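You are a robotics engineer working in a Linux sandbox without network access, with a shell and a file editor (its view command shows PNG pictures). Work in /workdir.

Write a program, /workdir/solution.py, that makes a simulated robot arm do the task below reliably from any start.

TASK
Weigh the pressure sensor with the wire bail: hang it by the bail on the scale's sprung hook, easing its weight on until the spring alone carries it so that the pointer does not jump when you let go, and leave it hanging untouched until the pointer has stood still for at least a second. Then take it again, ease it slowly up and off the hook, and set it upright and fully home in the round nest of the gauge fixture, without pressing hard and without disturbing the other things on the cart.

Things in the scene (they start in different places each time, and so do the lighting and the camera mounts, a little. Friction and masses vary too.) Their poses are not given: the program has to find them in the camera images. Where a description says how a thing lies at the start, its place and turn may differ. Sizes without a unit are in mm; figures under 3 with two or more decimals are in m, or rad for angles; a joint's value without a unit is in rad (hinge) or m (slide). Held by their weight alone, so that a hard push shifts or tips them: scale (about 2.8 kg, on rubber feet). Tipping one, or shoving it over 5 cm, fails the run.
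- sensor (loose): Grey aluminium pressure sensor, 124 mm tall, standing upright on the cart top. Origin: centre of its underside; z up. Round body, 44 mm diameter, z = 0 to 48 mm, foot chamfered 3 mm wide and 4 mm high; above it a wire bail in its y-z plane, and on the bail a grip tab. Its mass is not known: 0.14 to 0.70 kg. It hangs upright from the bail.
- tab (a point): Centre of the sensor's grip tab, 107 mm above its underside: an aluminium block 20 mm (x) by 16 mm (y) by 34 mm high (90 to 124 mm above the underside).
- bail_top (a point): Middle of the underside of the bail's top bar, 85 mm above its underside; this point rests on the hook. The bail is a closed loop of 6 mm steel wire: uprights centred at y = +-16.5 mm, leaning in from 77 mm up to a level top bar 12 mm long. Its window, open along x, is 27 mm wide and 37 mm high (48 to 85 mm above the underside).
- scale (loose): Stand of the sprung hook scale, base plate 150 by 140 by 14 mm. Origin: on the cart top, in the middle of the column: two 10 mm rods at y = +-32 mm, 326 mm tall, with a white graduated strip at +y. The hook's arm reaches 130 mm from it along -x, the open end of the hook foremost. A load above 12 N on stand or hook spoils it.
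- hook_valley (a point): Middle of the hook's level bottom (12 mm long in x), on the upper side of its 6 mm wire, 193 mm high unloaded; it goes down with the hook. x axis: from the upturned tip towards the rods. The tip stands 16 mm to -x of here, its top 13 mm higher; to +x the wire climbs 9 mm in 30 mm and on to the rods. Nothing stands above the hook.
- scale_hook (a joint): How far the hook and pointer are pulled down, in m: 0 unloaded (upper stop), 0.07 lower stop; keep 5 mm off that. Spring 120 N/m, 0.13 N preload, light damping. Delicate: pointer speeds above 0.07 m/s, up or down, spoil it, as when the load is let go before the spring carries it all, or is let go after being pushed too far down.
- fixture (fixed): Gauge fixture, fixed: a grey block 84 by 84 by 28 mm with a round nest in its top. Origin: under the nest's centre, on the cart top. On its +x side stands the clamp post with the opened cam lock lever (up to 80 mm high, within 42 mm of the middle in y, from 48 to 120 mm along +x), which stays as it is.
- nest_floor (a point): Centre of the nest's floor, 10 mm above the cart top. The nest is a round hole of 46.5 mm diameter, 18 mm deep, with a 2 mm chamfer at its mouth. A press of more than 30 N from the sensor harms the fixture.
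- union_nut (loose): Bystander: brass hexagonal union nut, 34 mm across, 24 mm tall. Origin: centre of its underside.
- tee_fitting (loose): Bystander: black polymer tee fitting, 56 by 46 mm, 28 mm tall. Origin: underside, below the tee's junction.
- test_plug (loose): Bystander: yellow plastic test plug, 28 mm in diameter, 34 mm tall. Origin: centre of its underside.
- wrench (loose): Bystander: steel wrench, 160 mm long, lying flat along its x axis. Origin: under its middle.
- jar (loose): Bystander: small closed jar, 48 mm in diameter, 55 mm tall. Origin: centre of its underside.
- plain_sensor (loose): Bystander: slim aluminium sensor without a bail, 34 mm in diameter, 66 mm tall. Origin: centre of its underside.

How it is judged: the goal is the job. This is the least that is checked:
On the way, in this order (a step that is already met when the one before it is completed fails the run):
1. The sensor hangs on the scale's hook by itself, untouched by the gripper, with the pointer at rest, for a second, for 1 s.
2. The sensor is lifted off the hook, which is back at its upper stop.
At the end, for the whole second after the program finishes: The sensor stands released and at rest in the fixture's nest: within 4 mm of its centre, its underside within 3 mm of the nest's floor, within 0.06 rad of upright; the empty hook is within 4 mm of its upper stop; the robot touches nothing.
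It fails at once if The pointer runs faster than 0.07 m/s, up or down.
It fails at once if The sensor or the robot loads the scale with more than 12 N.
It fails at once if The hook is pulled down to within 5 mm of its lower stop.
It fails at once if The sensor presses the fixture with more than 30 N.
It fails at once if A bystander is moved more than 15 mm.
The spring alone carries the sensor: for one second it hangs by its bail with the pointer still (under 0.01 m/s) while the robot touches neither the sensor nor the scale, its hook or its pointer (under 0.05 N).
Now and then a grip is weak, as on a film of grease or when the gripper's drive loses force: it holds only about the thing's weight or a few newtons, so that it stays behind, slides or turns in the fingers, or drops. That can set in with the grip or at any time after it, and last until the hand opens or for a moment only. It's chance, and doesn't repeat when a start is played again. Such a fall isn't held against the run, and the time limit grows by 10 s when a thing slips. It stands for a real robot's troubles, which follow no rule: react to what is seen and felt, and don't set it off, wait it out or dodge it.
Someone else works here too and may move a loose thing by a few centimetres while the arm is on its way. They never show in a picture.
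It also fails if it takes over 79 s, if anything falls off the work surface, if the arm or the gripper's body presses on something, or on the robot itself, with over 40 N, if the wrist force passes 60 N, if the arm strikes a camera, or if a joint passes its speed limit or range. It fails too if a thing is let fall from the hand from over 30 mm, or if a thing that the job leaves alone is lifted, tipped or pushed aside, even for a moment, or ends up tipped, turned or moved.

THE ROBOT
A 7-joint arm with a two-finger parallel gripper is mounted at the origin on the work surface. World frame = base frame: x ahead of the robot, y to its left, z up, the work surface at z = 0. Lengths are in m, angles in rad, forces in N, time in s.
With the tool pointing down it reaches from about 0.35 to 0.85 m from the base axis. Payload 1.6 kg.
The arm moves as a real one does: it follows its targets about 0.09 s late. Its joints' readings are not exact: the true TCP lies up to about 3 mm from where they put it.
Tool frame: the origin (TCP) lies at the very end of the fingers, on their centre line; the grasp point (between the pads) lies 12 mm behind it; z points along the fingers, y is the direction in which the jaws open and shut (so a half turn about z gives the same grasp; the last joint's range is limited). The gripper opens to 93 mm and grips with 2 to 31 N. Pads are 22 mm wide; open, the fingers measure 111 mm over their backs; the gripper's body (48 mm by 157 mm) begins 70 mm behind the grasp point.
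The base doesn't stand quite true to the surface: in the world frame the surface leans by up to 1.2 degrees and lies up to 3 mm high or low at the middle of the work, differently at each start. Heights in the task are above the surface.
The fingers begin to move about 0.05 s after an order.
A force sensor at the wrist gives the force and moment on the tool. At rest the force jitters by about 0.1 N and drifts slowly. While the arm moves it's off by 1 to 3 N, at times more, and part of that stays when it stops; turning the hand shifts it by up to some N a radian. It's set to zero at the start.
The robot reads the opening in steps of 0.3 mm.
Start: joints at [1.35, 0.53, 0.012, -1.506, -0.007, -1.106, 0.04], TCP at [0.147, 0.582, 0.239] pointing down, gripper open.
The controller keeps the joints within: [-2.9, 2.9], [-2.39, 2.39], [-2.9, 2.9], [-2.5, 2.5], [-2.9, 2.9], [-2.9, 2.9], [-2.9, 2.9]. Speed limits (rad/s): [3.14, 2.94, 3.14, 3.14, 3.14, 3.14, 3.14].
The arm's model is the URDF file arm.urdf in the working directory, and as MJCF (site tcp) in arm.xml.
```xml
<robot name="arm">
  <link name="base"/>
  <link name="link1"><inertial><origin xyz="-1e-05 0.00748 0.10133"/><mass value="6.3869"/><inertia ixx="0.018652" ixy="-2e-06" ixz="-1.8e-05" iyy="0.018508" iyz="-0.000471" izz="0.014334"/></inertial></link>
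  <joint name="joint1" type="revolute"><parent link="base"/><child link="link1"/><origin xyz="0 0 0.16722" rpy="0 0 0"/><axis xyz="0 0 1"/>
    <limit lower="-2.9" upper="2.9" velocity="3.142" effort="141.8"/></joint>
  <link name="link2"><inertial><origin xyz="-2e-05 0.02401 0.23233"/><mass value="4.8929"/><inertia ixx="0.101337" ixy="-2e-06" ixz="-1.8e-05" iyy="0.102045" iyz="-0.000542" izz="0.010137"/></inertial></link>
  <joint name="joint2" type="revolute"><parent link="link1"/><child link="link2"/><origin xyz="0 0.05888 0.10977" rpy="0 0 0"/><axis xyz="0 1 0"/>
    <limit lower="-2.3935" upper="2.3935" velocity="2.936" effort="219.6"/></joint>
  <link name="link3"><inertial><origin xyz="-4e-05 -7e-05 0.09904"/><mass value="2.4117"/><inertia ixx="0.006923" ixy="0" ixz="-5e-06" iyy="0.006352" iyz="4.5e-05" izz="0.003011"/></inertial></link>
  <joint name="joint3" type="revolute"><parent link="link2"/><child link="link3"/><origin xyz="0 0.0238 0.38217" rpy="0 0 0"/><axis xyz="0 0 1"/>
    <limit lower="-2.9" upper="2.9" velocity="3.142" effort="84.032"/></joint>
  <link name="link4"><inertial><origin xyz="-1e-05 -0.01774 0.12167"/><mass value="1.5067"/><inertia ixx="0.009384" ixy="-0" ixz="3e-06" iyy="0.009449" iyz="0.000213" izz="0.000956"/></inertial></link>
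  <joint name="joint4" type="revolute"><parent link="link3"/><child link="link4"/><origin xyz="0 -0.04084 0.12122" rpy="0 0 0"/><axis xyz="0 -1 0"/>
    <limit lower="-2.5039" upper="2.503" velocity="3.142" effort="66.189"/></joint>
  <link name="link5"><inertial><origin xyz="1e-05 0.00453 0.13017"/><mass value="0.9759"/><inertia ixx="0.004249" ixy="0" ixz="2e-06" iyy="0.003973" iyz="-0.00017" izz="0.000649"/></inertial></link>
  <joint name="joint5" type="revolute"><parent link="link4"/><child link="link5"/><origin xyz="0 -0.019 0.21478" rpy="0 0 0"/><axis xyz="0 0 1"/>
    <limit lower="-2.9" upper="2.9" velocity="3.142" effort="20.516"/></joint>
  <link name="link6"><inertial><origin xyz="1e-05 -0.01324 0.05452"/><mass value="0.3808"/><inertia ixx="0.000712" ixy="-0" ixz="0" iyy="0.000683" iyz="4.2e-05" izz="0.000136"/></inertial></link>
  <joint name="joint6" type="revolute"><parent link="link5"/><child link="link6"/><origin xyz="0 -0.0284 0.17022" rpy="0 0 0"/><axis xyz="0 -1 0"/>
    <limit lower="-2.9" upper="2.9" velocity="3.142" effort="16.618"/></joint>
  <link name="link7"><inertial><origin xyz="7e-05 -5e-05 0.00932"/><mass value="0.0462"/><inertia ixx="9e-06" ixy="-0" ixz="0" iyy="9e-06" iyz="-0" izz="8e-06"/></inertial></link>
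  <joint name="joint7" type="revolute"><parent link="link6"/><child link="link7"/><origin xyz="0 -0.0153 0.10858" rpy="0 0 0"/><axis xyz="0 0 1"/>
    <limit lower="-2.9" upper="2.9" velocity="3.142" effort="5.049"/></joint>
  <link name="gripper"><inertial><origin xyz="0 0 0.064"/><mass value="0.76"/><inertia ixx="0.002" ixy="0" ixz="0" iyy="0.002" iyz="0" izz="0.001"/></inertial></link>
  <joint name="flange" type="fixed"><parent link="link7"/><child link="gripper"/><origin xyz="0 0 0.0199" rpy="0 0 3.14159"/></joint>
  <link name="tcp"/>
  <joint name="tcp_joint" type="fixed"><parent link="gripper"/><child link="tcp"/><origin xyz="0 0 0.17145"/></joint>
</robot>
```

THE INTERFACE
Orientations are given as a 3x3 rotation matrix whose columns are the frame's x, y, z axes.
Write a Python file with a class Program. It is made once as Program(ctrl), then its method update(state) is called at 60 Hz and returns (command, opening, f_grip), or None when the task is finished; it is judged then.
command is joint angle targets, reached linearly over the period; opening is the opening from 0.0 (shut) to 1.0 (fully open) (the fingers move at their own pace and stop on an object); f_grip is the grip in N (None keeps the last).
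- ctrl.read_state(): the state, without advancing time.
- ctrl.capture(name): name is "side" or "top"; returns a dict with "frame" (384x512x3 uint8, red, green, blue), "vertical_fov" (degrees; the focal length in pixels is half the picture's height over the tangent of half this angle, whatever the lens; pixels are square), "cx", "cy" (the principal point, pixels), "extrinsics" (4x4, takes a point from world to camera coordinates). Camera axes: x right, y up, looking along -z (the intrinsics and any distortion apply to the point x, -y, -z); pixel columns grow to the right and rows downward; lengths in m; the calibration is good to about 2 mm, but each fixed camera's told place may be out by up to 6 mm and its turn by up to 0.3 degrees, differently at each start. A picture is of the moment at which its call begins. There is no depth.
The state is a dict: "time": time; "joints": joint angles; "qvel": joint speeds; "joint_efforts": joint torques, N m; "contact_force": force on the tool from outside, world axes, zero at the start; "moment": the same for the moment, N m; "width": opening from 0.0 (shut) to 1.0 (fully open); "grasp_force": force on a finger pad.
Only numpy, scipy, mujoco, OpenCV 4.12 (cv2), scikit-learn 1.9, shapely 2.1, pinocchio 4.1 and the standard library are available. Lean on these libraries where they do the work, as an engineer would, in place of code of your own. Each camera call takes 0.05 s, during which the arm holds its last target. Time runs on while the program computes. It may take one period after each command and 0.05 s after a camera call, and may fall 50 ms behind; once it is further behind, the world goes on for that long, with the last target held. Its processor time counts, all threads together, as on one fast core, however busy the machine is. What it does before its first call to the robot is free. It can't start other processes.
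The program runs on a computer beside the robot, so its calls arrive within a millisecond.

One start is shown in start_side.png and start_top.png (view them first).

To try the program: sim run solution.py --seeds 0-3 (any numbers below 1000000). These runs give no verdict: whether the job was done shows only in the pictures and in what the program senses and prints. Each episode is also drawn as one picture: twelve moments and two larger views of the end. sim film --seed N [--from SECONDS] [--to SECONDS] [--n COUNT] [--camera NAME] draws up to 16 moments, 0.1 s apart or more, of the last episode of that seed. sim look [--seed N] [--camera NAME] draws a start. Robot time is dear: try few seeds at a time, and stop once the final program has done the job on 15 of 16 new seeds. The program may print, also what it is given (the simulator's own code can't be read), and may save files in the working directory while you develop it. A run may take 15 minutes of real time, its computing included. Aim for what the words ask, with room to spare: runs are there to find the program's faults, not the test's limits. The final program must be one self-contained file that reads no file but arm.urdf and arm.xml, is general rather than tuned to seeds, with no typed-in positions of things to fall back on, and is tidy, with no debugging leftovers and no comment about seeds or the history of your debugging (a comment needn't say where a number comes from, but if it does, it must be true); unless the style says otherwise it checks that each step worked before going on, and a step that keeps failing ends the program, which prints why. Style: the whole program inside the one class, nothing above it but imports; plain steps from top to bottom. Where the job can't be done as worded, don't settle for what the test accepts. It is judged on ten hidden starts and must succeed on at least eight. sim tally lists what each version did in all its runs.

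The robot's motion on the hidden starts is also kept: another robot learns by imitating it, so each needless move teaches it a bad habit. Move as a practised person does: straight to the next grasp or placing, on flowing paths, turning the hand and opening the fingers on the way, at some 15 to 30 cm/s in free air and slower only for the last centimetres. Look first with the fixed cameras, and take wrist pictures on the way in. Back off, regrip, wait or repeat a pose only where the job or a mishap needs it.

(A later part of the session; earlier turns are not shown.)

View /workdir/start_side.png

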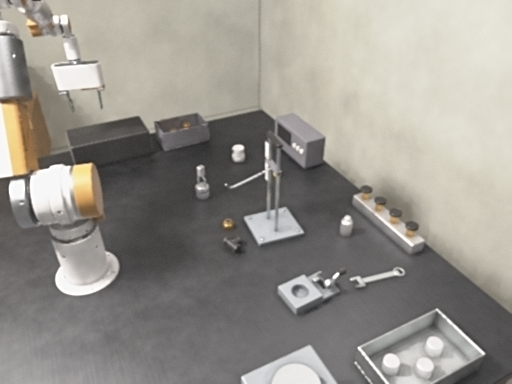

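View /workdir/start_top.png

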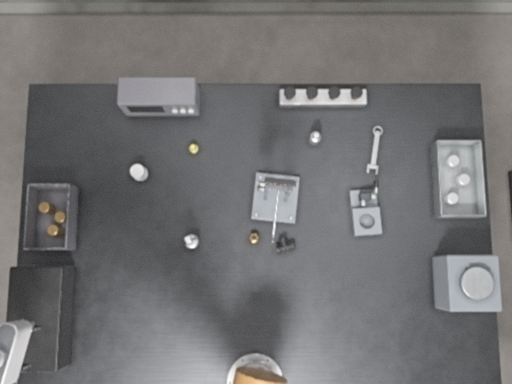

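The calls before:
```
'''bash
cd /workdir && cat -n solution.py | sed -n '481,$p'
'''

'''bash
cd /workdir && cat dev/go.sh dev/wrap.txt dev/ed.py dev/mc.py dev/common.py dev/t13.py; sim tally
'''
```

```text
   481	        return abs(np.sin(self.attitude[0] - np.arctan2(self.tcp[1], self.tcp[0]))) < 0.77
   482	
   483	    def width(self):
   484	        return self.state["width"] * self.STROKE
   485	
   486	    def height(self):
   487	        return self.forward(self.state["joints"])[0][2]
   488	
   489	    def load(self, periods):
   490	        """The weight the hand has carried over the last periods."""
   491	        return self.zero - np.mean(self.forces[-periods:], axis=0)[2]
   492	
   493	    def side_force(self, lever):
   494	        """The level force on a point `lever` below the wrist; the moment shows it better than the force does."""
   495	        moment = np.mean(self.moments[-3:], axis=0) - self.level
   496	        return np.array([-moment[1], moment[0], 0]) / lever
   497	
   498	    def give_way(self, on_spring):
   499	        """The level velocity that lets the bail find the bottom of the hook."""
   500	        side = self.side_force(0.185)
   501	        size = np.linalg.norm(side) + 1e-9
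   502	        on_slope = np.clip((size - 0.15) / max(on_spring, 0.5) / 0.3 - 1, 0, 1)
   503	        return side / size * (0.0008 * max(0, size - 0.15) + 0.005 * on_slope)
   504	
   505	    def squeeze(self):
   506	        """Close the fingers, the last millimetres slowly and lightly so as not to knock the tab, then grip."""
   507	        self.grip = 4.0
   508	        while self.opening > 0.014:
   509	            self.opening -= (0.1 if self.opening > 0.028 else 0.03) * self.DT
   510	            yield from self.step(0.0)
   511	        for self.grip in np.linspace(4.0, self.FIRM, 10):
   512	            self.opening = max(0.0, self.opening - 0.002)
   513	            yield from self.step(0.0)
   514	        yield from self.wait(0.05)
   515	
   516	    def grip_tab(self, lift):
   517	        """Grip the tab; `lift` is how far the hand can rise before it has the sensor alone."""
   518	        yield from self.squeeze()
   519	        if not 0.014 < self.width() < 0.0185:
   520	            raise self.Mishap(f"the fingers closed to {self.width() * 1000:.1f} mm, not on the tab's narrow way")
   521	        self.holding, self.supported_below = True, self.tcp[2] + lift
   522	
   523	    def fade_grip(self):
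   524	        """Let the pads' force die away, so that what load is left passes to the spring slowly."""
   525	        self.holding = False
   526	        for self.grip in np.geomspace(self.FIRM, self.LIGHT, 15):
   527	            yield
   528	        yield from self.wait(0.05)
   529	        self.opening = self.width() - 0.00025
   530	        for _ in range(66):
   531	            if self.state["grasp_force"] < 0.02:
   532	                break
   533	            self.opening += 0.00022 * min(self.state["grasp_force"] + 0.02, self.LIGHT) * self.DT
   534	            yield
   535	        for _ in range(12):
   536	            self.opening += 0.005 * self.DT
   537	            yield
   538	
   539	    # ------------------------------------------------------------------ looking
   540	
   541	    def look(self):
   542	        """Take both pictures and align the cameras with the hand where it is now."""
   543	        yield from self.wait(0.05)
   544	        pics = [self.picture("top"), self.picture("side")]
   545	        older = [s for s in self.sightings if s["thing"] is None]
   546	        for s in older:
   547	            s["weight"] = s["weight"] * 0.5
   548	        if not older:
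   549	            self.sight((self.glances or pics[:1]) + pics[1:], [None], [5])
   550	            self.forget(None)
   551	        self.sight(pics + self.glances, [None], [2, 1])
   552	        self.glances = []
   553	        return pics
   554	
   555	    def find_sensor(self, pics):
   556	        """Pick the round thing that both cameras show as the standing sensor rather than as a bystander."""
   557	        top, shifts, guesses = pics[0], self.grid(3, 1), []
   558	        for _, x, y, _ in self.search(top, self.circle(0.022, 0.045, 24, True), [0.0])[:24]:
   559	            spot = self.on_cart(x, y)
   560	            misfit = self.match(top, self.turned(spot, 3), shifts).min(axis=0)
   561	            lid = spot + 0.045 * self.up()
   562	            per_metre = (self.project(top, lid + 0.001 * self.level_frame().T[:2]) - self.project(top, lid)) / 0.001
   563	            spot += self.level_frame()[:, :2] @ np.linalg.solve(per_metre.T, shifts[misfit.argmin()])
   564	            if all(np.linalg.norm(spot - empty) > 0.01 for empty in self.empty_spots):
   565	                guesses.append((misfit.min(), spot))
   566	        spots = [spot for _, spot in sorted(guesses, key=lambda guess: guess[0])[:6]]
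   567	        rot, origin = self.pose("fixture")
   568	        for spot in spots:
   569	            if np.abs((spot - origin) @ rot).max() < 0.042:
   570	                ray = self.eye(top) - spot
   571	                spot += ray / ray[2] * self.NEST_RIM
   572	        scores = [self.likeness(pics, spot) for spot in spots]
   573	        self.dbg = sorted(zip(scores, map(tuple, spots)), reverse=True)
   574	        if max(scores, default=0) < 1.7:
   575	            return False
   576	        self.measure_sensor(pics, spots[np.argmax(scores)], 2.5)
   577	        self.adjust()
   578	        return True
   579	
   580	    def find_fallen(self, pic, near):
   581	        """Find the sensor lying on its side; its frame's x axis runs from the foot to the tab."""
   582	        fits = self.search(pic, self.lines["fallen"], np.radians(np.arange(0, 360, 6)), near)
   583	        if not fits or fits[0][0] < 0.76:
   584	            return False
   585	        self.forget("fallen")
   586	        self.scene[self.SLOT["fallen"]] = fits[0][1:]
   587	        return bool(self.sight([pic], ["fallen"], [1.5, 1]))
   588	
   589	    def likeness(self, pics, spot):
   590	        """How much a spot looks like the standing sensor, with its tab's bright top, and unlike a bystander."""
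   591	        poses, shifts, score = self.turned(spot, 6), self.grid(2.5, 0.5), 0.0
   592	        for pic in pics:
   593	            own = self.match(pic, poses, shifts).min(axis=0)
   594	            rival = min(self.match(pic, poses[:1], shifts, self.can_faces(*shape)).min() for shape in self.RIVALS)
   595	            score += rival - 1.4 * own.min()
   596	        tab = self.project(pics[1], spot + np.outer([0.124, 0.1], self.up())) + shifts[own.argmin()]
   597	        top, side = self.sample(pics[1], tab[:, None] + self.grid(1, 1)).mean(axis=1)
   598	        return score + 2 * np.tanh(max(top - side, 0) / 30)
   599	
   600	    def measure_sensor(self, pics, spot, reach):
   601	        """Sight the standing sensor and fix its yaw, given a spot that is good to `reach` pixels."""
   602	        self.forget("former")
   603	        self.sightings = [dict(s, thing="former") if s["thing"] == "sensor" else s for s in self.sightings]
   604	        self.scene[self.SLOT["former"]] = self.scene[self.SLOT["sensor"]]
   605	        shifts = self.grid(reach, 0.25)
   606	        misfits = [self.match(pic, self.turned(spot, 45), shifts) for pic in pics]
   607	        best = sum(misfit.min(axis=1) for misfit in misfits).argmin()
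   608	        self.scene[self.SLOT["sensor"]] = *spot[:2], np.pi * best / 45
   609	        self.footing = spot[2] - self.on_cart(*spot[:2])[2]
   610	        points = np.array([[0, 0, self.footing + 0.07]] * 2)
   611	        for pic, misfit in zip(pics, misfits):
   612	            pixels = self.project(pic, self.place("sensor", points)) + shifts[misfit[best].argmin()]
   613	            self.sightings.append(dict(pic=pic, thing="sensor", points=points, pixels=pixels, normals=np.eye(2),
   614	                                       weight=1.0))
   615	
   616	    def follow_sensor(self, pic):
   617	        """Check in the side picture that the sensor is where it was; if not, find it by its shape and looks."""
   618	        seen = [s for s in self.sightings if s["thing"] == "sensor"][-1]
   619	        was = self.at_sensor(0)
   620	        across = np.cross(self.up(), self.eye(pic) - was)
   621	        screen = self.sensor_screen @ np.array([across / np.linalg.norm(across), self.up()])
   622	        then = self.sample(seen["pic"], self.project(pic, was + screen)[None])[0]
   623	        then -= then.mean()
   624	
   625	        def around(spot, reach, step):
   626	            spots = spot + self.grid(reach, step) @ self.level_frame()[:, :2].T
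   627	            now = self.sample(pic, self.project(pic, spots[:, None] + screen))
   628	            now -= now.mean(axis=1, keepdims=True)
   629	            return spots, np.log(1 - np.maximum(now @ then, 0) ** 2 / (np.sum(now ** 2, axis=1) * (then @ then) + 1))
   630	
   631	        spots, misfit = around(was, 0.004, 0.001)
   632	        if misfit.min() < -1.2 and np.linalg.norm(spots[misfit.argmin()] - was) < 0.0025:
   633	            return
   634	        spots, misfit = around(was, 0.051, 0.003)
   635	        shifts = self.project(pic, spots + 0.06 * self.up()) - self.project(pic, was + 0.06 * self.up())
   636	        misfit += self.match(pic, self.turned(was, 6), shifts).min(axis=0)
   637	        spot = spots[misfit.argmin()]
   638	        elsewhere = misfit[np.linalg.norm(spots - spot, axis=1) > 0.012].min()
   639	        if misfit.min() > min(-1.8, elsewhere - 0.3):
   640	            raise self.Mishap("the sensor is no longer under the hand")
   641	        spots, misfit = around(spot, 0.004, 0.0005)
   642	        miss = seen["pixels"] - self.project(pic, self.place("sensor", seen["points"]))
   643	        self.measure_sensor([pic], spots[misfit.argmin()], 1.0)
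   644	        self.sightings[-1]["pixels"] = self.project(pic, self.place("sensor", seen["points"])) + miss
   645	
   646	    def turned(self, origin, count):
   647	        """Upright poses at one spot, spread over half a turn."""
   648	        return [(self.level_frame() @ self.turn(np.pi * k / count), origin) for k in range(count)]
   649	
   650	    def check_scale(self, pics):
   651	        """Sight the scale afresh if it has been moved."""
   652	        seen = self.trace(pics[1], "scale", self.lines["scale"], 16)
   653	        if seen and np.abs(seen["shift"]).max() <= 1:
   654	            return
   655	        self.forget("scale")
   656	        yaw, tries = self.hook_yaw(), []
   657	        for change in np.linspace(-0.3, 0.3, 7):
   658	            self.scene[self.SLOT["scale"]][2] = yaw + change
   659	            seen = self.trace(pics[1], "scale", self.lines["scale"], 16)
   660	            tries.append((seen["weight"].sum() if seen else 0, yaw + change))
   661	        self.scene[self.SLOT["scale"]][2] = max(tries)[1]
   662	        self.sight(pics[1:], ["scale"], [16, 3])
   663	        self.forget("scale")
   664	        if not self.sight(pics, ["scale"], [2, 1]):
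   665	            raise self.Failure("the scale is no longer to be seen")
   666	
   667	    def check_hold(self, pic):
   668	        """Measure how the sensor sits in the fingers: it can only be off along the pads."""
   669	        tcp, rot = self.forward(pic["joints"])
   670	        rot = rot @ np.diag([1, -1, -1])
   671	        origin = tcp + rot @ self.offset
   672	        slides = np.array(list(product(np.arange(-0.008, 0.0081, 0.0005), [0], np.arange(-0.024, 0.0061, 0.001))))
   673	        middle = origin + 0.04 * rot[:, 2]
   674	        shifts = self.project(pic, middle + slides @ rot.T) - self.project(pic, middle)
   675	        misfit = self.match(pic, [(rot, origin)], shifts, backdrop=self.backdrop)[0]
   676	        slide = slides[misfit.argmin()]
   677	        if misfit.min() < -1.0:
   678	            self.offset = self.offset + slide
   679	
   680	    def in_nest(self):
   681	        """Whether the side camera shows the sensor standing on the nest's floor."""
   682	        pic, floor = self.picture("side"), self.place("fixture", [0, 0, self.NEST_FLOOR])
   683	        shifts = self.grid(6, 0.5)
   684	        misfit = self.match(pic, self.turned(floor, 6), shifts, backdrop=self.backdrop).min(axis=0)
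   685	        return misfit.min() < -0.3 and np.linalg.norm(shifts[misfit.argmin()]) < 2
   686	
   687	    @staticmethod
   688	    def bobbing(times, views, spacing, rate):
   689	        """Amplitude at the spring's own rate of the up and down motion in views whose rows are `spacing` apart."""
   690	        mean = np.mean(views, axis=0)
   691	        slope = np.gradient(mean, spacing, axis=0)
   692	        basis = np.c_[slope.ravel(), mean.ravel(), np.ones(mean.size)]
   693	        heights = np.linalg.lstsq(basis, (views - mean).reshape(len(views), -1).T, rcond=None)[0][0]
   694	        phase = rate * np.array(times)
   695	        wave = np.linalg.lstsq(np.c_[np.cos(phase), np.sin(phase), np.ones(len(phase))], heights, rcond=None)[0]
   696	        return np.hypot(*wave[:2])
   697	
   698	    # ------------------------------------------------------------------ the scene estimate
   699	
   700	    def pose(self, thing, x=None):
   701	        """Rotation and origin of a thing that stands on the leaning cart top."""
   702	        x = self.scene if x is None else x
   703	        px, py, yaw = x[self.SLOT[thing]]
   704	        return self.lean(*x[self.SLOT["cart"]][1:]) @ self.turn(yaw), self.on_cart(px, py, x)
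   705	
   706	    def on_cart(self, px, py, x=None):
   707	        height, slope_x, slope_y = (self.scene if x is None else x)[self.SLOT["cart"]]
   708	        return np.array([px, py, height + slope_x * (px - 0.55) + slope_y * py])
   709	
   710	    def place(self, thing, points, x=None):
   711	        """World position of points given in a thing's frame."""
   712	        if thing is None:
   713	            return points
   714	        rot, origin = self.pose(thing, x)
   715	        return np.asarray(points) @ rot.T + origin
   716	
   717	    def camera(self, pic, x=None):
   718	        """World-to-camera rotation and shift, with the estimated mounting error taken out."""
   719	        error = (self.scene if x is None else x)[self.SLOT[pic["name"]]]
   720	        rot = cv2.Rodrigues(error[:3])[0]
   721	        return rot @ pic["extrinsics"][:3, :3], rot @ pic["extrinsics"][:3, 3] + error[3:]
   722	
   723	    def eye(self, pic):
   724	        rot, shift = self.camera(pic)
   725	        return -rot.T @ shift
   726	
   727	    def project(self, pic, points, x=None):
   728	        rot, shift = self.camera(pic, x)
   729	        local = points @ rot.T + shift
   730	        return local[..., :2] / local[..., 2:] * [-pic["focal"], pic["focal"]] + [pic["cx"], pic["cy"]]
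   731	
   732	    def adjust(self):
   733	        """Fit camera errors, cart plane and the things' poses to everything sighted so far."""
   734	        start = self.scene.copy()
   735	        prior = np.where(np.arange(len(start)) < self.SLOT["scale"].start, 0.0, start)
   736	
< truncated lines 257-260 >
...lace(s["thing"], s["points"], x), x)
   741	                miss = np.sum((pixels - s["pixels"]) * s["normals"], axis=1) / 0.3
   742	                parts.append(s["weight"] * miss / (1 + (miss / 1.5) ** 2) ** 0.25)
   743	            return np.concatenate(parts)
   744	
   745	        self.scene = least_squares(residuals, start, x_scale=self.SPREAD, method="lm", ftol=1e-3).x
   746	
   747	    def forget(self, thing):
   748	        self.sightings = [s for s in self.sightings if s["thing"] != thing]
   749	
   750	    # ------------------------------------------------------------------ pictures
   751	
   752	    def picture(self, name, frames=1):
   753	        """A grey picture, levelled to a common brightness, with the arm's joints at that moment."""
   754	        joints = self.ctrl.read_state()["joints"]
   755	        shots = [self.ctrl.capture(name) for _ in range(frames)]
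   756	        grey = sum(cv2.cvtColor(s["frame"].astype(np.float32), cv2.COLOR_RGB2GRAY) for s in shots)
   757	        focal = grey.shape[0] / 2 / np.tan(np.radians(shots[0]["vertical_fov"]) / 2)
   758	        return dict(shots[0], name=name, joints=joints, focal=focal, grey=grey * (110 / grey.mean()))
   759	
   760	    @staticmethod
   761	    def sample(pic, pixels):
   762	        return cv2.remap(pic["grey"], pixels.astype(np.float32), None, cv2.INTER_CUBIC,
   763	                         borderMode=cv2.BORDER_REPLICATE)
   764	
   765	    def in_view(self, pic, points, with_hand=True):
   766	        """Which of the world points are inside the picture and not behind the arm."""
   767	        tcp, rot = self.forward(pic["joints"])
   768	        link = {i: self.data.body(f"link{i}").xpos.copy() for i in range(2, 8)}
   769	        wrist_axis = self.data.xaxis[5]
   770	        rods = [(link[2], link[3], 0.09), (link[3], link[4], 0.09), (link[4], link[5], 0.06),
   771	                (link[5], link[6] - 0.03 * wrist_axis, 0.04), (link[6], link[7], 0.028),
   772	                (link[6] - 0.05 * wrist_axis, link[6] + 0.015 * wrist_axis, 0.032)]
   773	        if with_hand:
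   774	            rods += [(tcp + rot @ [0, -0.06, -z], tcp + rot @ [0, 0.06, -z], 0.036) for z in (0.1, 0.15)]
   775	            rods += [(tcp, tcp - 0.08 * rot[:, 2], 0.025)]
   776	            if self.holding:
   777	                rods += [(tcp, tcp + 0.09 * rot[:, 2], 0.03)]
   778	        pixels = self.project(pic, points)
   779	        free = np.all((pixels > 8) & (pixels < np.array(pic["grey"].shape[::-1]) - 8), axis=1)
   780	        for a, b, radius in rods:
   781	            pa, pb = self.project(pic, np.array([a, b]))
   782	            along = np.clip((pixels - pa) @ (pb - pa) / (np.sum((pb - pa) ** 2) + 1e-9), 0, 1)
   783	            gap = np.linalg.norm(pixels - pa - along[:, None] * (pb - pa), axis=1)
   784	            free &= gap > radius * pic["focal"] / np.linalg.norm((a + b) / 2 - self.eye(pic))
   785	        return free
   786	
   787	    def trace(self, pic, thing, lines, reach):
   788	        """Find a model's lines in a picture, at most `reach` pixels from where they are expected.
   789	
   790	        A row of `lines` is a point, the line's direction there, and its kind. Returns a sighting
   791	        for adjust(), or None if too little of the model shows.
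   792	        """
   793	        world = self.place(thing, lines[:, :3])
   794	        free = self.in_view(pic, world, with_hand=thing is not None)
   795	        lines, world = lines[free], world[free]
   796	        if len(lines) < 12:
   797	            return None
   798	        pixels = self.project(pic, world)
   799	        along = self.project(pic, self.place(thing, lines[:, :3] + 1e-4 * lines[:, 3:6])) - pixels
   800	        normals = along[:, ::-1] * [1, -1] / np.linalg.norm(along, axis=1, keepdims=True)
   801	        kind = lines[:, 6]
   802	
   803	        def response(at):
   804	            left, right = self.sample(pic, at + 0.7 * normals), self.sample(pic, at - 0.7 * normals)
   805	            ridge = self.sample(pic, at) - np.maximum(self.sample(pic, at + 2 * normals),
   806	                                                      self.sample(pic, at - 2 * normals))
   807	            any_edge = (kind == self.EDGE) & (pic["name"] == "side")
   808	            return np.where(kind == self.WIRE, ridge, np.where(any_edge, np.abs(left - right), left - right))
   809	
   810	        shifts = self.grid(reach, 1.0 if reach > 3 else 0.5)
   811	        shift = shifts[np.tanh(response(pixels + shifts[:, None]) / 20).sum(axis=1).argmax()]
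   812	        offsets = np.linspace(-1.5, 1.5, 13)
   813	        profile = response(pixels + shift + offsets[:, None, None] * normals)
   814	        peak = profile.argmax(axis=0)
   815	        before, top, after = (profile[np.clip(peak + k, 0, 12), np.arange(len(peak))] for k in (-1, 0, 1))
   816	        offset = offsets[peak] + 0.125 * (after - before) / np.maximum(2 * top - before - after, 1e-3)
   817	        good = (peak > 0) & (peak < 12) & (top > 6)
   818	        if good.sum() < max(12, 0.4 * len(good)):
   819	            return None
   820	        found = pixels + shift + offset[:, None] * normals
   821	        return dict(pic=pic, thing=thing, points=lines[good, :3], pixels=found[good], normals=normals[good],
   822	                    weight=0.4 * np.tanh(top[good] / 20), shift=shift)
   823	
   824	    def sight(self, pics, models, reaches):
   825	        """Trace the models (None stands for the hand) in the pictures and adjust the scene to them."""
   826	        earlier = self.sightings
   827	        for reach in reaches:
   828	            new = [self.trace(pic, thing, self.hand_outline(pic) if thing is None else self.lines[thing], reach)
   829	                   for pic in pics for thing in models]
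   830	            new = [s for s in new if s]
   831	            self.sightings = earlier + new
   832	            self.adjust()
   833	        return new
   834	
   835	    def hand_outline(self, pic):
   836	        """The silhouette of the gripper's body as lines in the world."""
   837	        tcp, rot = self.forward(pic["joints"])
   838	        corners = self.hand_body @ rot.T + tcp
   839	        pixels = self.project(pic, corners).astype(np.float32)
   840	        hull = corners[cv2.convexHull(pixels, clockwise=True, returnPoints=False)[:, 0]]
   841	        lines = self.polyline(np.vstack([hull, hull[:1]]), 0.005, self.OUTLINE)
   842	        lines[np.abs(lines[:, 5]) > 0.9, 6] = self.EDGE
   843	        return lines
   844	
   845	    def search(self, pic, lines, yaws, near=None):
   846	        """Slide a flat outline over the cart within reach. Returns score, x, y, yaw of its best fits."""
   847	        cell, border = 0.003, 40
   848	        x, y = np.meshgrid(np.arange(0.1, 0.9, cell), np.arange(-0.7, 0.7, cell), indexing="ij")
   849	        plan = self.sample(pic, self.project(pic, np.dstack([x, y, np.full_like(x, lines[0, 2])])))
   850	        gx, gy = np.gradient(plan)
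   851	        size = np.sqrt(gx ** 2 + gy ** 2 + 36)
   852	        gx, gy = np.pad(gx / size, border), np.pad(gy / size, border)
   853	        scores = np.zeros((len(yaws),) + plan.shape, np.float32)
   854	        for score, yaw in zip(scores, yaws):
   855	            cells = np.round(lines[:, :3] @ self.turn(yaw).T / cell).astype(int) + border
   856	            for (i, j, _), (tx, ty, _) in zip(cells, (lines[:, 3:6] @ self.turn(yaw).T).astype(np.float32)):
   857	                window = np.s_[i:i + plan.shape[0], j:j + plan.shape[1]]
   858	                score += tx * gy[window] - ty * gx[window]
   859	        best = scores.max(axis=0) / len(lines) * (np.abs(np.hypot(x, y) - 0.58) < 0.3)
   860	        if near is not None:
   861	            best *= np.hypot(x - near[0], y - near[1]) < 0.2
   862	        peaks = np.argwhere((best == cv2.dilate(best, np.ones((13, 13)))) & (best > 0.35))
   863	        return sorted(((best[i, j], x[i, j], y[i, j], yaws[scores[:, i, j].argmax()]) for i, j in peaks),
   864	                      reverse=True)
   865	
   866	    def paint(self, pic, faces, rot, origin, corner, size):
   867	        """One blurred layer for each face of a model; a picture of it is a weighted sum of them."""
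   868	        labels = np.zeros((4 * size[1], 4 * size[0]), np.uint8)
   869	        for label, points in faces:
   870	            fine = (self.project(pic, points @ rot.T + origin) - corner) * 4 + 1.5
   871	            cv2.fillConvexPoly(labels, cv2.convexHull(np.round(fine * 16).astype(np.int32)), label, shift=4)
   872	        cover = [cv2.resize((labels == k).astype(np.float32), size, interpolation=cv2.INTER_AREA)
   873	                 for k in sorted({label for label, _ in faces})]
   874	        centre = self.project(pic, origin + 0.04 * rot[:, 2]) - corner
   875	        u, v = np.meshgrid((np.arange(size[0]) - centre[0]) / 8, (np.arange(size[1]) - centre[1]) / 8)
   876	        wall, lid = cover[:2]
   877	        layers = np.dstack(cover + [wall * u, wall * u * u, lid * u, lid * v, lid * u * u, lid * u * v, lid * v * v])
   878	        layers = 1.4 * cv2.GaussianBlur(layers, (0, 0), 0.95) - 0.4 * cv2.GaussianBlur(layers, (0, 0), 2.0)
   879	        return np.dstack([np.ones_like(u), u, v, layers]), layers[..., :len(cover)].sum(axis=2)
   880	
   881	    def sensor_faces(self, eye):
   882	        """The sensor's faces from back to front for an eye given in its frame."""
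   883	        faces = self.can_faces((0.022, 0.045))
   884	        ball = 0.0026 * np.vstack([np.eye(3), -np.eye(3), np.array(list(product((-0.58, 0.58), repeat=3)))])
   885	        for side in (-np.sign(eye[1]), np.sign(eye[1])):
   886	            bail = np.array([[0, 0.0165, 0.047], [0, 0.0165, 0.077], [0, 0.006, 0.088], [0, 0, 0.088]]) * [1, side, 1]
   887	            faces += [(3 + (k > 0), np.vstack([bail[k] + ball, bail[k + 1] + ball])) for k in range(3)]
   888	        tab = np.array(list(product((-0.01, 0.01), (-0.008, 0.008), (0.09, 0.124))))
   889	        return faces + [(5, tab[tab[:, 0] * eye[0] >= 0]), (6, tab[tab[:, 1] * eye[1] >= 0]), (7, tab[1::2])]
   890	
   891	    def can_faces(self, *steps):
   892	        """Wall and lid of each step of a round thing."""
   893	        faces, bottom = [], 0.002
   894	        for radius, top in steps:
   895	            faces.append((len(faces) + 1, np.vstack([self.ring(radius, bottom), self.ring(radius, top - 0.001)])))
   896	            faces.append((len(faces) + 1, self.ring(radius - 0.001, top)))
   897	            bottom = top
   898	        return faces
   899	
   900	    def match(self, pic, poses, shifts, faces=None, backdrop=None):
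   901	        """Log of the share of the picture that the model leaves unexplained, by pose and pixel shift.
   902	
   903	        `backdrop` is an earlier picture that shows what lies behind the model.
   904	        """
   905	        rot, origin = poses[0]
   906	        shell = np.vstack([self.ring(0.029, -0.002), self.ring(0.029, 0.07), self.ring(0.019, 0.128)])
   907	        hull = self.project(pic, shell @ rot.T + origin)
   908	        corner = np.floor(hull.min(axis=0)) - 2
   909	        size = tuple((np.ceil(hull.max(axis=0)) + 3 - corner).astype(int))
   910	        mask = np.zeros(size[::-1], np.uint8)
   911	        cv2.fillConvexPoly(mask, cv2.convexHull(np.round(hull - corner).astype(np.int32)), 1)
   912	        v, u = np.nonzero(mask)
   913	        pixels = shifts[:, None] + np.c_[u, v] + corner
   914	        patches = self.sample(pic, pixels).astype(float)
   915	        total = np.sum(patches ** 2, axis=1) + 4 * len(u)
   916	
   917	        def explained(layer, basis):
   918	            layer = layer - layer @ basis @ basis.T
   919	            return np.sum(layer * patches, axis=1) ** 2 / np.sum(layer ** 2, axis=1)
   920	
   921	        misfit = []
   922	        for rot, origin in poses:
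   923	            model = faces or self.sensor_faces((self.eye(pic) - origin) @ rot)
   924	            layers, cover = (part[v, u] for part in self.paint(pic, model, rot, origin, corner, size))
   925	            root = np.linalg.cholesky(layers.T @ layers + np.diag([1e-9] * 3 + [0.01] * (layers.shape[1] - 3)))
   926	            basis = np.linalg.solve(root, layers.T).T
   927	            parts = patches @ basis
   928	            left, whole = total - np.sum(parts ** 2, axis=1), total - np.sum(parts[:, :3] ** 2, axis=1)
   929	            if backdrop:
   930	                behind = self.sample(backdrop, pixels)
   931	                left -= explained(behind * (1 - cover), basis)
   932	                whole -= explained(behind, basis[:, :3])
   933	            misfit.append(np.log(left / whole))
   934	        return np.array(misfit)
   935	
   936	    # ------------------------------------------------------------------ small geometry
   937	
   938	    @staticmethod
   939	    def turn(yaw):
   940	        return cv2.Rodrigues(np.array([0.0, 0.0, yaw]))[0]
   941	
   942	    @staticmethod
   943	    def lean(slope_x, slope_y):
   944	        return cv2.Rodrigues(np.array([slope_y, -slope_x, 0.0]))[0]
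   945	
   946	    @staticmethod
   947	    def ring(radius, height, count=24):
   948	        angle = np.linspace(0, 2 * np.pi, count, endpoint=False)
   949	        return np.c_[radius * np.cos(angle), radius * np.sin(angle), np.full(count, height)]
   950	
   951	    @staticmethod
   952	    def grid(reach, step):
   953	        ticks = np.arange(-reach, reach + step / 2, step)
   954	        return np.array(list(product(ticks, ticks)))
   955	
   956	    @staticmethod
   957	    def polyline(corners, step, kind):
   958	        """Evenly spaced rows of point, direction and kind. An EDGE has its brighter side on the left."""
   959	        corners = np.asarray(corners, float)
   960	        legs = np.diff(corners, axis=0)
   961	        lengths = np.linalg.norm(legs, axis=1)
   962	        ends = np.cumsum(lengths)
   963	        at = np.arange(step / 2, ends[-1], step)
   964	        leg = np.searchsorted(ends, at)
   965	        directions = legs[leg] / lengths[leg, None]
   966	        return np.c_[corners[leg + 1] - (ends[leg] - at)[:, None] * directions, directions, np.full(len(at), kind)]
   967	
   968	    def rectangle(self, x0, x1, half_width, height, step):
   969	        corners = np.array([[x0, -half_width, height], [x1, -half_width, height],
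   970	                            [x1, half_width, height], [x0, half_width, height]])
   971	        return np.vstack([self.polyline([0.93 * a + 0.07 * b, 0.07 * a + 0.93 * b], step, self.EDGE)
   972	                          for a, b in zip(corners, np.roll(corners, -1, axis=0))])
   973	
   974	    def circle(self, radius, height, count, inside_brighter):
   975	        points = self.ring(radius, height, count)
   976	        return np.c_[points, np.cross([0, 0, 1 if inside_brighter else -1], points) / radius, np.full(count, self.EDGE)]
```

```text
cd /workdir; cat solution.py dev/wrap.txt > dev/logged.py; sim run dev/logged.py --seeds $1


Base = Program
INJ = eval(open('/workdir/dev/inj').read())
class Program(Base):
    def __init__(s, ctrl):
        np.set_printoptions(suppress=True, precision=3, linewidth=200)
        s.log=[]; s.pics=[]; s.ev=[]
        super().__init__(ctrl)
    def picture(s,name,frames=1):
        p=super().picture(name,frames)
        s.pics.append(dict({k:v for k,v in p.items() if k!='grey'},time=s.state['time'],phase=s.phase(),scene=s.scene.copy(),holding=s.holding)); return p
    def phase(s):
        import sys
        n=[]
        if s.steps.gi_running:
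            f=sys._getframe()
            while f: n.insert(0,f.f_code.co_name); f=f.f_back
            return '/'.join(n[n.index('run')+1:-2])
        g=s.steps.gi_yieldfrom
        while g is not None: n.append(g.gi_code.co_name); g=g.gi_yieldfrom
        return '/'.join(n[:2])
    def fade_grip(s):
        R=s.pose('scale')[0]; print('hang rel',((s.tcp-s.at_hook(0,0))@R+[0,0,s.sag()])*1000)
        yield from super().fade_grip()
    def bobbing(s,*a):
        b=Base.bobbing(*a); s.ev.append(round(b*a[-1]*1000,1)); return b
    def feel_home(s):
        yield from super().feel_home()
        print('seat rel',(s.tcp-s.at_nest(.01))*1000,'bob',np.array(s.ev[::3]))
    def update(s,st):
        import pickle,time,traceback
        try: r=super().update(st)
        except Exception: traceback.print_exc(); print(traceback.format_exc()); r=None
        if r is not None and INJ:
            ph=s.phase()
            if ph==INJ[0] and not hasattr(s,'t0'): s.t0=st['time']
            if hasattr(s,'t0') and INJ[1]<st['time']-s.t0<INJ[1]+INJ[2]: r=(r[0],INJ[3]/93,2.0)
        if r is not None:
            s.log.append(dict(st,p=s.tcp,att=s.attitude,op=s.opening,grip=s.grip,phase=s.phase()))
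        if r is None:
            name='/workdir/data/r%d.pkl'%time.time_ns()
            V={k:getattr(s,k) for k in ('zero','weight','seat_err','score','scene','offset') if hasattr(s,k)}
            print(name[-12:],'t=%.1f'%st['time'],{k:np.round(v,4).tolist() for k,v in V.items() if k!='scene'}); print(s.scene[:15]*1000,s.scene[15:])
            pickle.dump((s.log,s.pics,V),open(name,'wb'))
        return r
s=open('/workdir/solution.py').read()
def between(a,b,new):
    global s
    i=s.index(a); j=s.index(b,i); s=s[:i]+new+s[j:]
def rep(a,b):
    global s
    assert s.count(a)==1,(s.count(a),a)
    s=s.replace(a,b)
def done(): open('/workdir/solution.py','w').write(s)
from common import *
from solution import Program
rng=np.random.default_rng(1)
class M(Program):
    def survey(s): s.footing=0
    def look(s): yield; return [None,None]
    def follow_sensor(s,p): pass
    picture=check_scale=check_hold=follow_sensor
    def in_nest(s): return True
    def leave_hanging(s): s.weighed=True; yield
    def ease_on(s): s.holding=False; yield from s.wait(.1)
    def ease_off(s): s.holding=True; yield
    def feel_home(s): yield
def seg(P,a,b):
    t=np.clip((P-a)@(b-a)/np.sum((b-a)**2),0,1); return np.linalg.norm(P-a-t[:,None]*(b-a),axis=1).min()
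body=np.array([(x,y,z) for x in(-.025,0,.025) for y in np.linspace(-.079,.079,7) for z in(.082,.12,.172)]+[(x,y,z) for x in(-.011,.011) for y in(-.04,0,.04) for z in(0,.04)])
out=[]
for n in range(250):
    P=M(None); sd=rng.choice([-1,1]); sc=np.array([rng.uniform(.54,.72),rng.uniform(-.11,.17),rng.uniform(-.44,.44)]); hook=sc[:2]-.13*np.array([np.cos(sc[2]),np.sin(sc[2])])
    def draw(sd):
        for _ in range(999):
            p=np.array([rng.uniform(.35,.61),sd*rng.uniform(.08,.42)])
            if np.linalg.norm(p-hook)>.16 and np.linalg.norm(p-sc[:2])>.19 and np.hypot(*p)>.42 and (p[1]-hook[1])*sd>.12: return p
    P.scene[15:18]=sc; P.scene[18:21]=*draw(-sd),rng.uniform(-.36,.36); P.scene[21:24]=*draw(sd),rng.uniform(0,np.pi)
    q=np.array([1.35,.53,.012,-1.506,-.007,-1.106,.04]); w=1; Q=[];ph={};c=[1,1,1,1]; t=0
    while True:
        r=P.update(dict(time=t,joints=q,contact_force=np.array([0,0,-3.*P.holding]),moment=np.zeros(3),width=max(w,.016/.093),grasp_force=28)); t+=1/60
        if r is None: break
        q,w=r[0],r[1]; Q.append(q)
        if len(Q)%3: continue
        c0=list(c); R,o=P.pose('scale'); B=(body@P.turn(P.attitude[0]).T+P.tcp-o)@R; loc=(P.tcp-o)@R
        c[0]=min(c[0],seg(B,np.array([0,-.06,.34]),np.array([0,.06,.34])),seg(B,np.array([0,.05,0]),np.array([0,.05,.34])),seg(B,np.array([0,-.035,0]),np.array([0,-.035,.34])))
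        if abs(loc[1])>.01 or not(P.holding or P.on_hook):
            c[1]=min(c[1],seg(B,np.array([-.146,0,.203]),np.array([0,0,.228])))
            if P.holding: c[2]=min(c[2],seg(np.array([loc-[0,0,z] for z in(0,.02,.04)]),np.array([-.146,0,.203]),np.array([0,0,.228]))-.02)
        if P.holding:
            R,o=P.pose('fixture'); l=(P.tcp-[0,0,.097]-o)@R
            if .048-.022<l[0]<.142 and abs(l[1])<.064: c[3]=min(c[3],l[2]-.08)
        for k in range(3):
            if c[k]<c0[k]: ph[k]=(P.steps.gi_yieldfrom.gi_code.co_name,loc.round(3))
    R,o=P.pose('scale')
    for k in range(3):
        if c[k]<.02: print('low',k,round(c[k],3),ph[k],'sensor',((P.pose('sensor')[1]-o)@R)[:2],'fix',((P.pose('fixture')[1]-o)@R)[:2],sc)
    Q=np.array(Q); out.append(np.r_[P.seated,c,np.abs(Q).max(0),np.abs(np.diff(Q,axis=0)).max()*60])
out=np.array(out); print('ok, column, hook-hand, hook-sensor, lever\n',np.sort(out[:,:5],0)[:4],'\nq max, speed',out[:,5:].max(0))
import numpy as np, pickle, glob, cv2
F=sorted(glob.glob('/workdir/data/g*.pkl'))
def load(i): return pickle.load(open(F[i],'rb'))
def mean(d,n): return np.mean([c['frame'] for c in d[n]],0).astype(np.float32)
def save(p,im): cv2.imwrite('/workdir/pics/'+p,np.clip(im,0,255).astype(np.uint8)[...,::-1] if im.ndim==3 else np.clip(im,0,255).astype(np.uint8))
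def proj(c,P):
    E=c['extrinsics']; f=192/np.tan(np.radians(c['vertical_fov'])/2)
    Q=np.asarray(P)@E[:3,:3].T+E[:3,3]
    return np.stack([c['cx']+f*Q[...,0]/-Q[...,2], c['cy']-f*Q[...,1]/-Q[...,2]],-1)
def plot(name,t,panels,W=1800,H=220):
    out=[]
    cols=[(200,0,0),(0,150,0),(0,0,220),(200,120,0),(150,0,150),(0,150,150),(0,0,0)]
    for title,Y in panels:
        Y=np.asarray(Y,float).reshape(len(t),-1); im=np.full((H,W,3),255,np.uint8)
        lo,hi=Y.min(),Y.max()+1e-9
        X=70+(t-t[0])/(t[-1]-t[0])*(W-80)
        for v in np.linspace(lo,hi,5):
            y=int(H-15-(v-lo)/(hi-lo)*(H-30)); cv2.line(im,(70,y),(W,y),(220,220,220)); cv2.putText(im,'%.3f'%v,(0,y+4),0,.45,(0,0,0))
        for v in range(int(t[0])+1,int(t[-1])+1):
            x=int(70+(v-t[0])/(t[-1]-t[0])*(W-80)); cv2.line(im,(x,0),(x,H),(230,230,230)); cv2.putText(im,str(v),(x,H-2),0,.4,(0,0,0))
        for k in range(Y.shape[1]):
            cv2.polylines(im,[np.stack([X,H-15-(Y[:,k]-lo)/(hi-lo)*(H-30)],1).astype(np.int32)],False,cols[k])
        cv2.putText(im,title,(80,14),0,.5,(0,0,0)); out.append(im)
    save(name,np.vstack(out))
import mujoco
_m=mujoco.MjModel.from_xml_path('/workdir/arm.xml'); _d=mujoco.MjData(_m)
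def fk(q):
    _d.qpos[:]=q; mujoco.mj_kinematics(_m,_d); return _d.site_xpos[0].copy(),_d.site_xmat[0].reshape(3,3).copy()
def zoom(im,c,w,h,z,pts=(),gam=1):
    x0,y0=int(c[0]-w/2),int(c[1]-h/2)
    im=np.pad(im,((200,200),(200,200),(0,0)))[y0+200:y0+200+h,x0+200:x0+200+w].astype(np.float32)
    o=cv2.resize(255*(im/255)**gam,None,fx=z,fy=z,interpolation=cv2.INTER_CUBIC).clip(0,255).astype(np.uint8)
    for P,col in zip(pts,[(255,0,0),(0,255,0),(0,128,255),(255,0,255)]*9):
        for p in np.reshape(P,(-1,2)): cv2.circle(o,(int((p[0]-x0+.5)*z),int((p[1]-y0+.5)*z)),1,col,-1)
    return o
class Fake:
    def __init__(s,d): s.d=d; s.k=0
    def read_state(s): return s.d['st']
    def capture(s,n): s.k+=1; return s.d[n][s.k%len(s.d[n])]
import sys,os
sys.path.insert(0,'/workdir'); os.chdir('/workdir')
np.set_printoptions(suppress=True,linewidth=200,precision=3)
def run(k): return pickle.load(open(glob.glob('/workdir/data/r*%s.pkl'%k)[0],'rb'))
def grey(p):
    g=cv2.cvtColor(p['frame'].astype(np.float32),cv2.COLOR_RGB2GRAY); return dict(p,grey=g*(110/g.mean()))
def wire(P): return np.vstack([P.polyline([[0,.0165,.048],[0,.0165,.077],[0,.006,.088],[0,-.006,.088],[0,-.0165,.077],[0,-.0165,.048]],.004,0)[:,:3],P.rectangle(-.01,.01,.008,.124,.003)[:,:3],P.ring(.022,.048),P.ring(.019,0)])
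from common import *
from solution import Program
import time
D=[]
for i in range(len(F)):
    P=Program(Fake(load(i))); t=time.time(); P.survey(); t=time.time()-t; pics=[x['pic'] for x in P.sightings if x['thing']=='sensor']
    D.append((P,pics,P.dbg))
    if P.dbg[0][0]-P.dbg[1][0]<2: print(i,round(t,2),[(round(s,2),np.round(p[:2],2).tolist()) for s,p in P.dbg[:3]])
a=np.array([[s[0] for s in d[:2]] for _,_,d in D]); print(np.sort(a[:,0])[:5],np.sort(a[:,1])[-5:])
version 1, dev/grab.py: 2 runs, on seeds 0-1; peak wrist force 0 N, highest fall 0 mm, largest shift of a thing to be left alone 0 mm
version 2, dev/grab.py: 22 runs, on seeds 2-23; peak wrist force 0 N, highest fall 0 mm, largest shift of a thing to be left alone 0 mm
version 3, dev/exp1.py: 2 runs, on seeds 0-1; peak wrist force 0 N, highest fall 0 mm, largest shift of a thing to be left alone 0 mm
version 4, dev/logged.py: 2 runs, on seeds 0-1; peak wrist force 12 N, highest fall 0 mm, largest shift of a thing to be left alone 0 mm
version 5, dev/logged.py: 4 runs, on seeds 1-4; peak wrist force 6 N, highest fall 0 mm, largest shift of a thing to be left alone 0 mm
version 6, dev/logged.py: 6 runs, on seeds 2-7; peak wrist force 8 N, highest fall 0 mm, largest shift of a thing to be left alone 0 mm
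version 7, dev/logged.py: 3 runs, on seeds 8-10; peak wrist force 10 N, highest fall 81 mm, largest shift of a thing to be left alone 18 mm
version 8, dev/logged.py: 2 runs, on seeds 8,10; peak wrist force 6 N, highest fall 83 mm, largest shift of a thing to be left alone 14 mm
version 9, dev/grab.py: 48 runs, on seeds 100-147; peak wrist force 0 N, highest fall 0 mm, largest shift of a thing to be left alone 0 mm
The program as it stands hasn't run.
```

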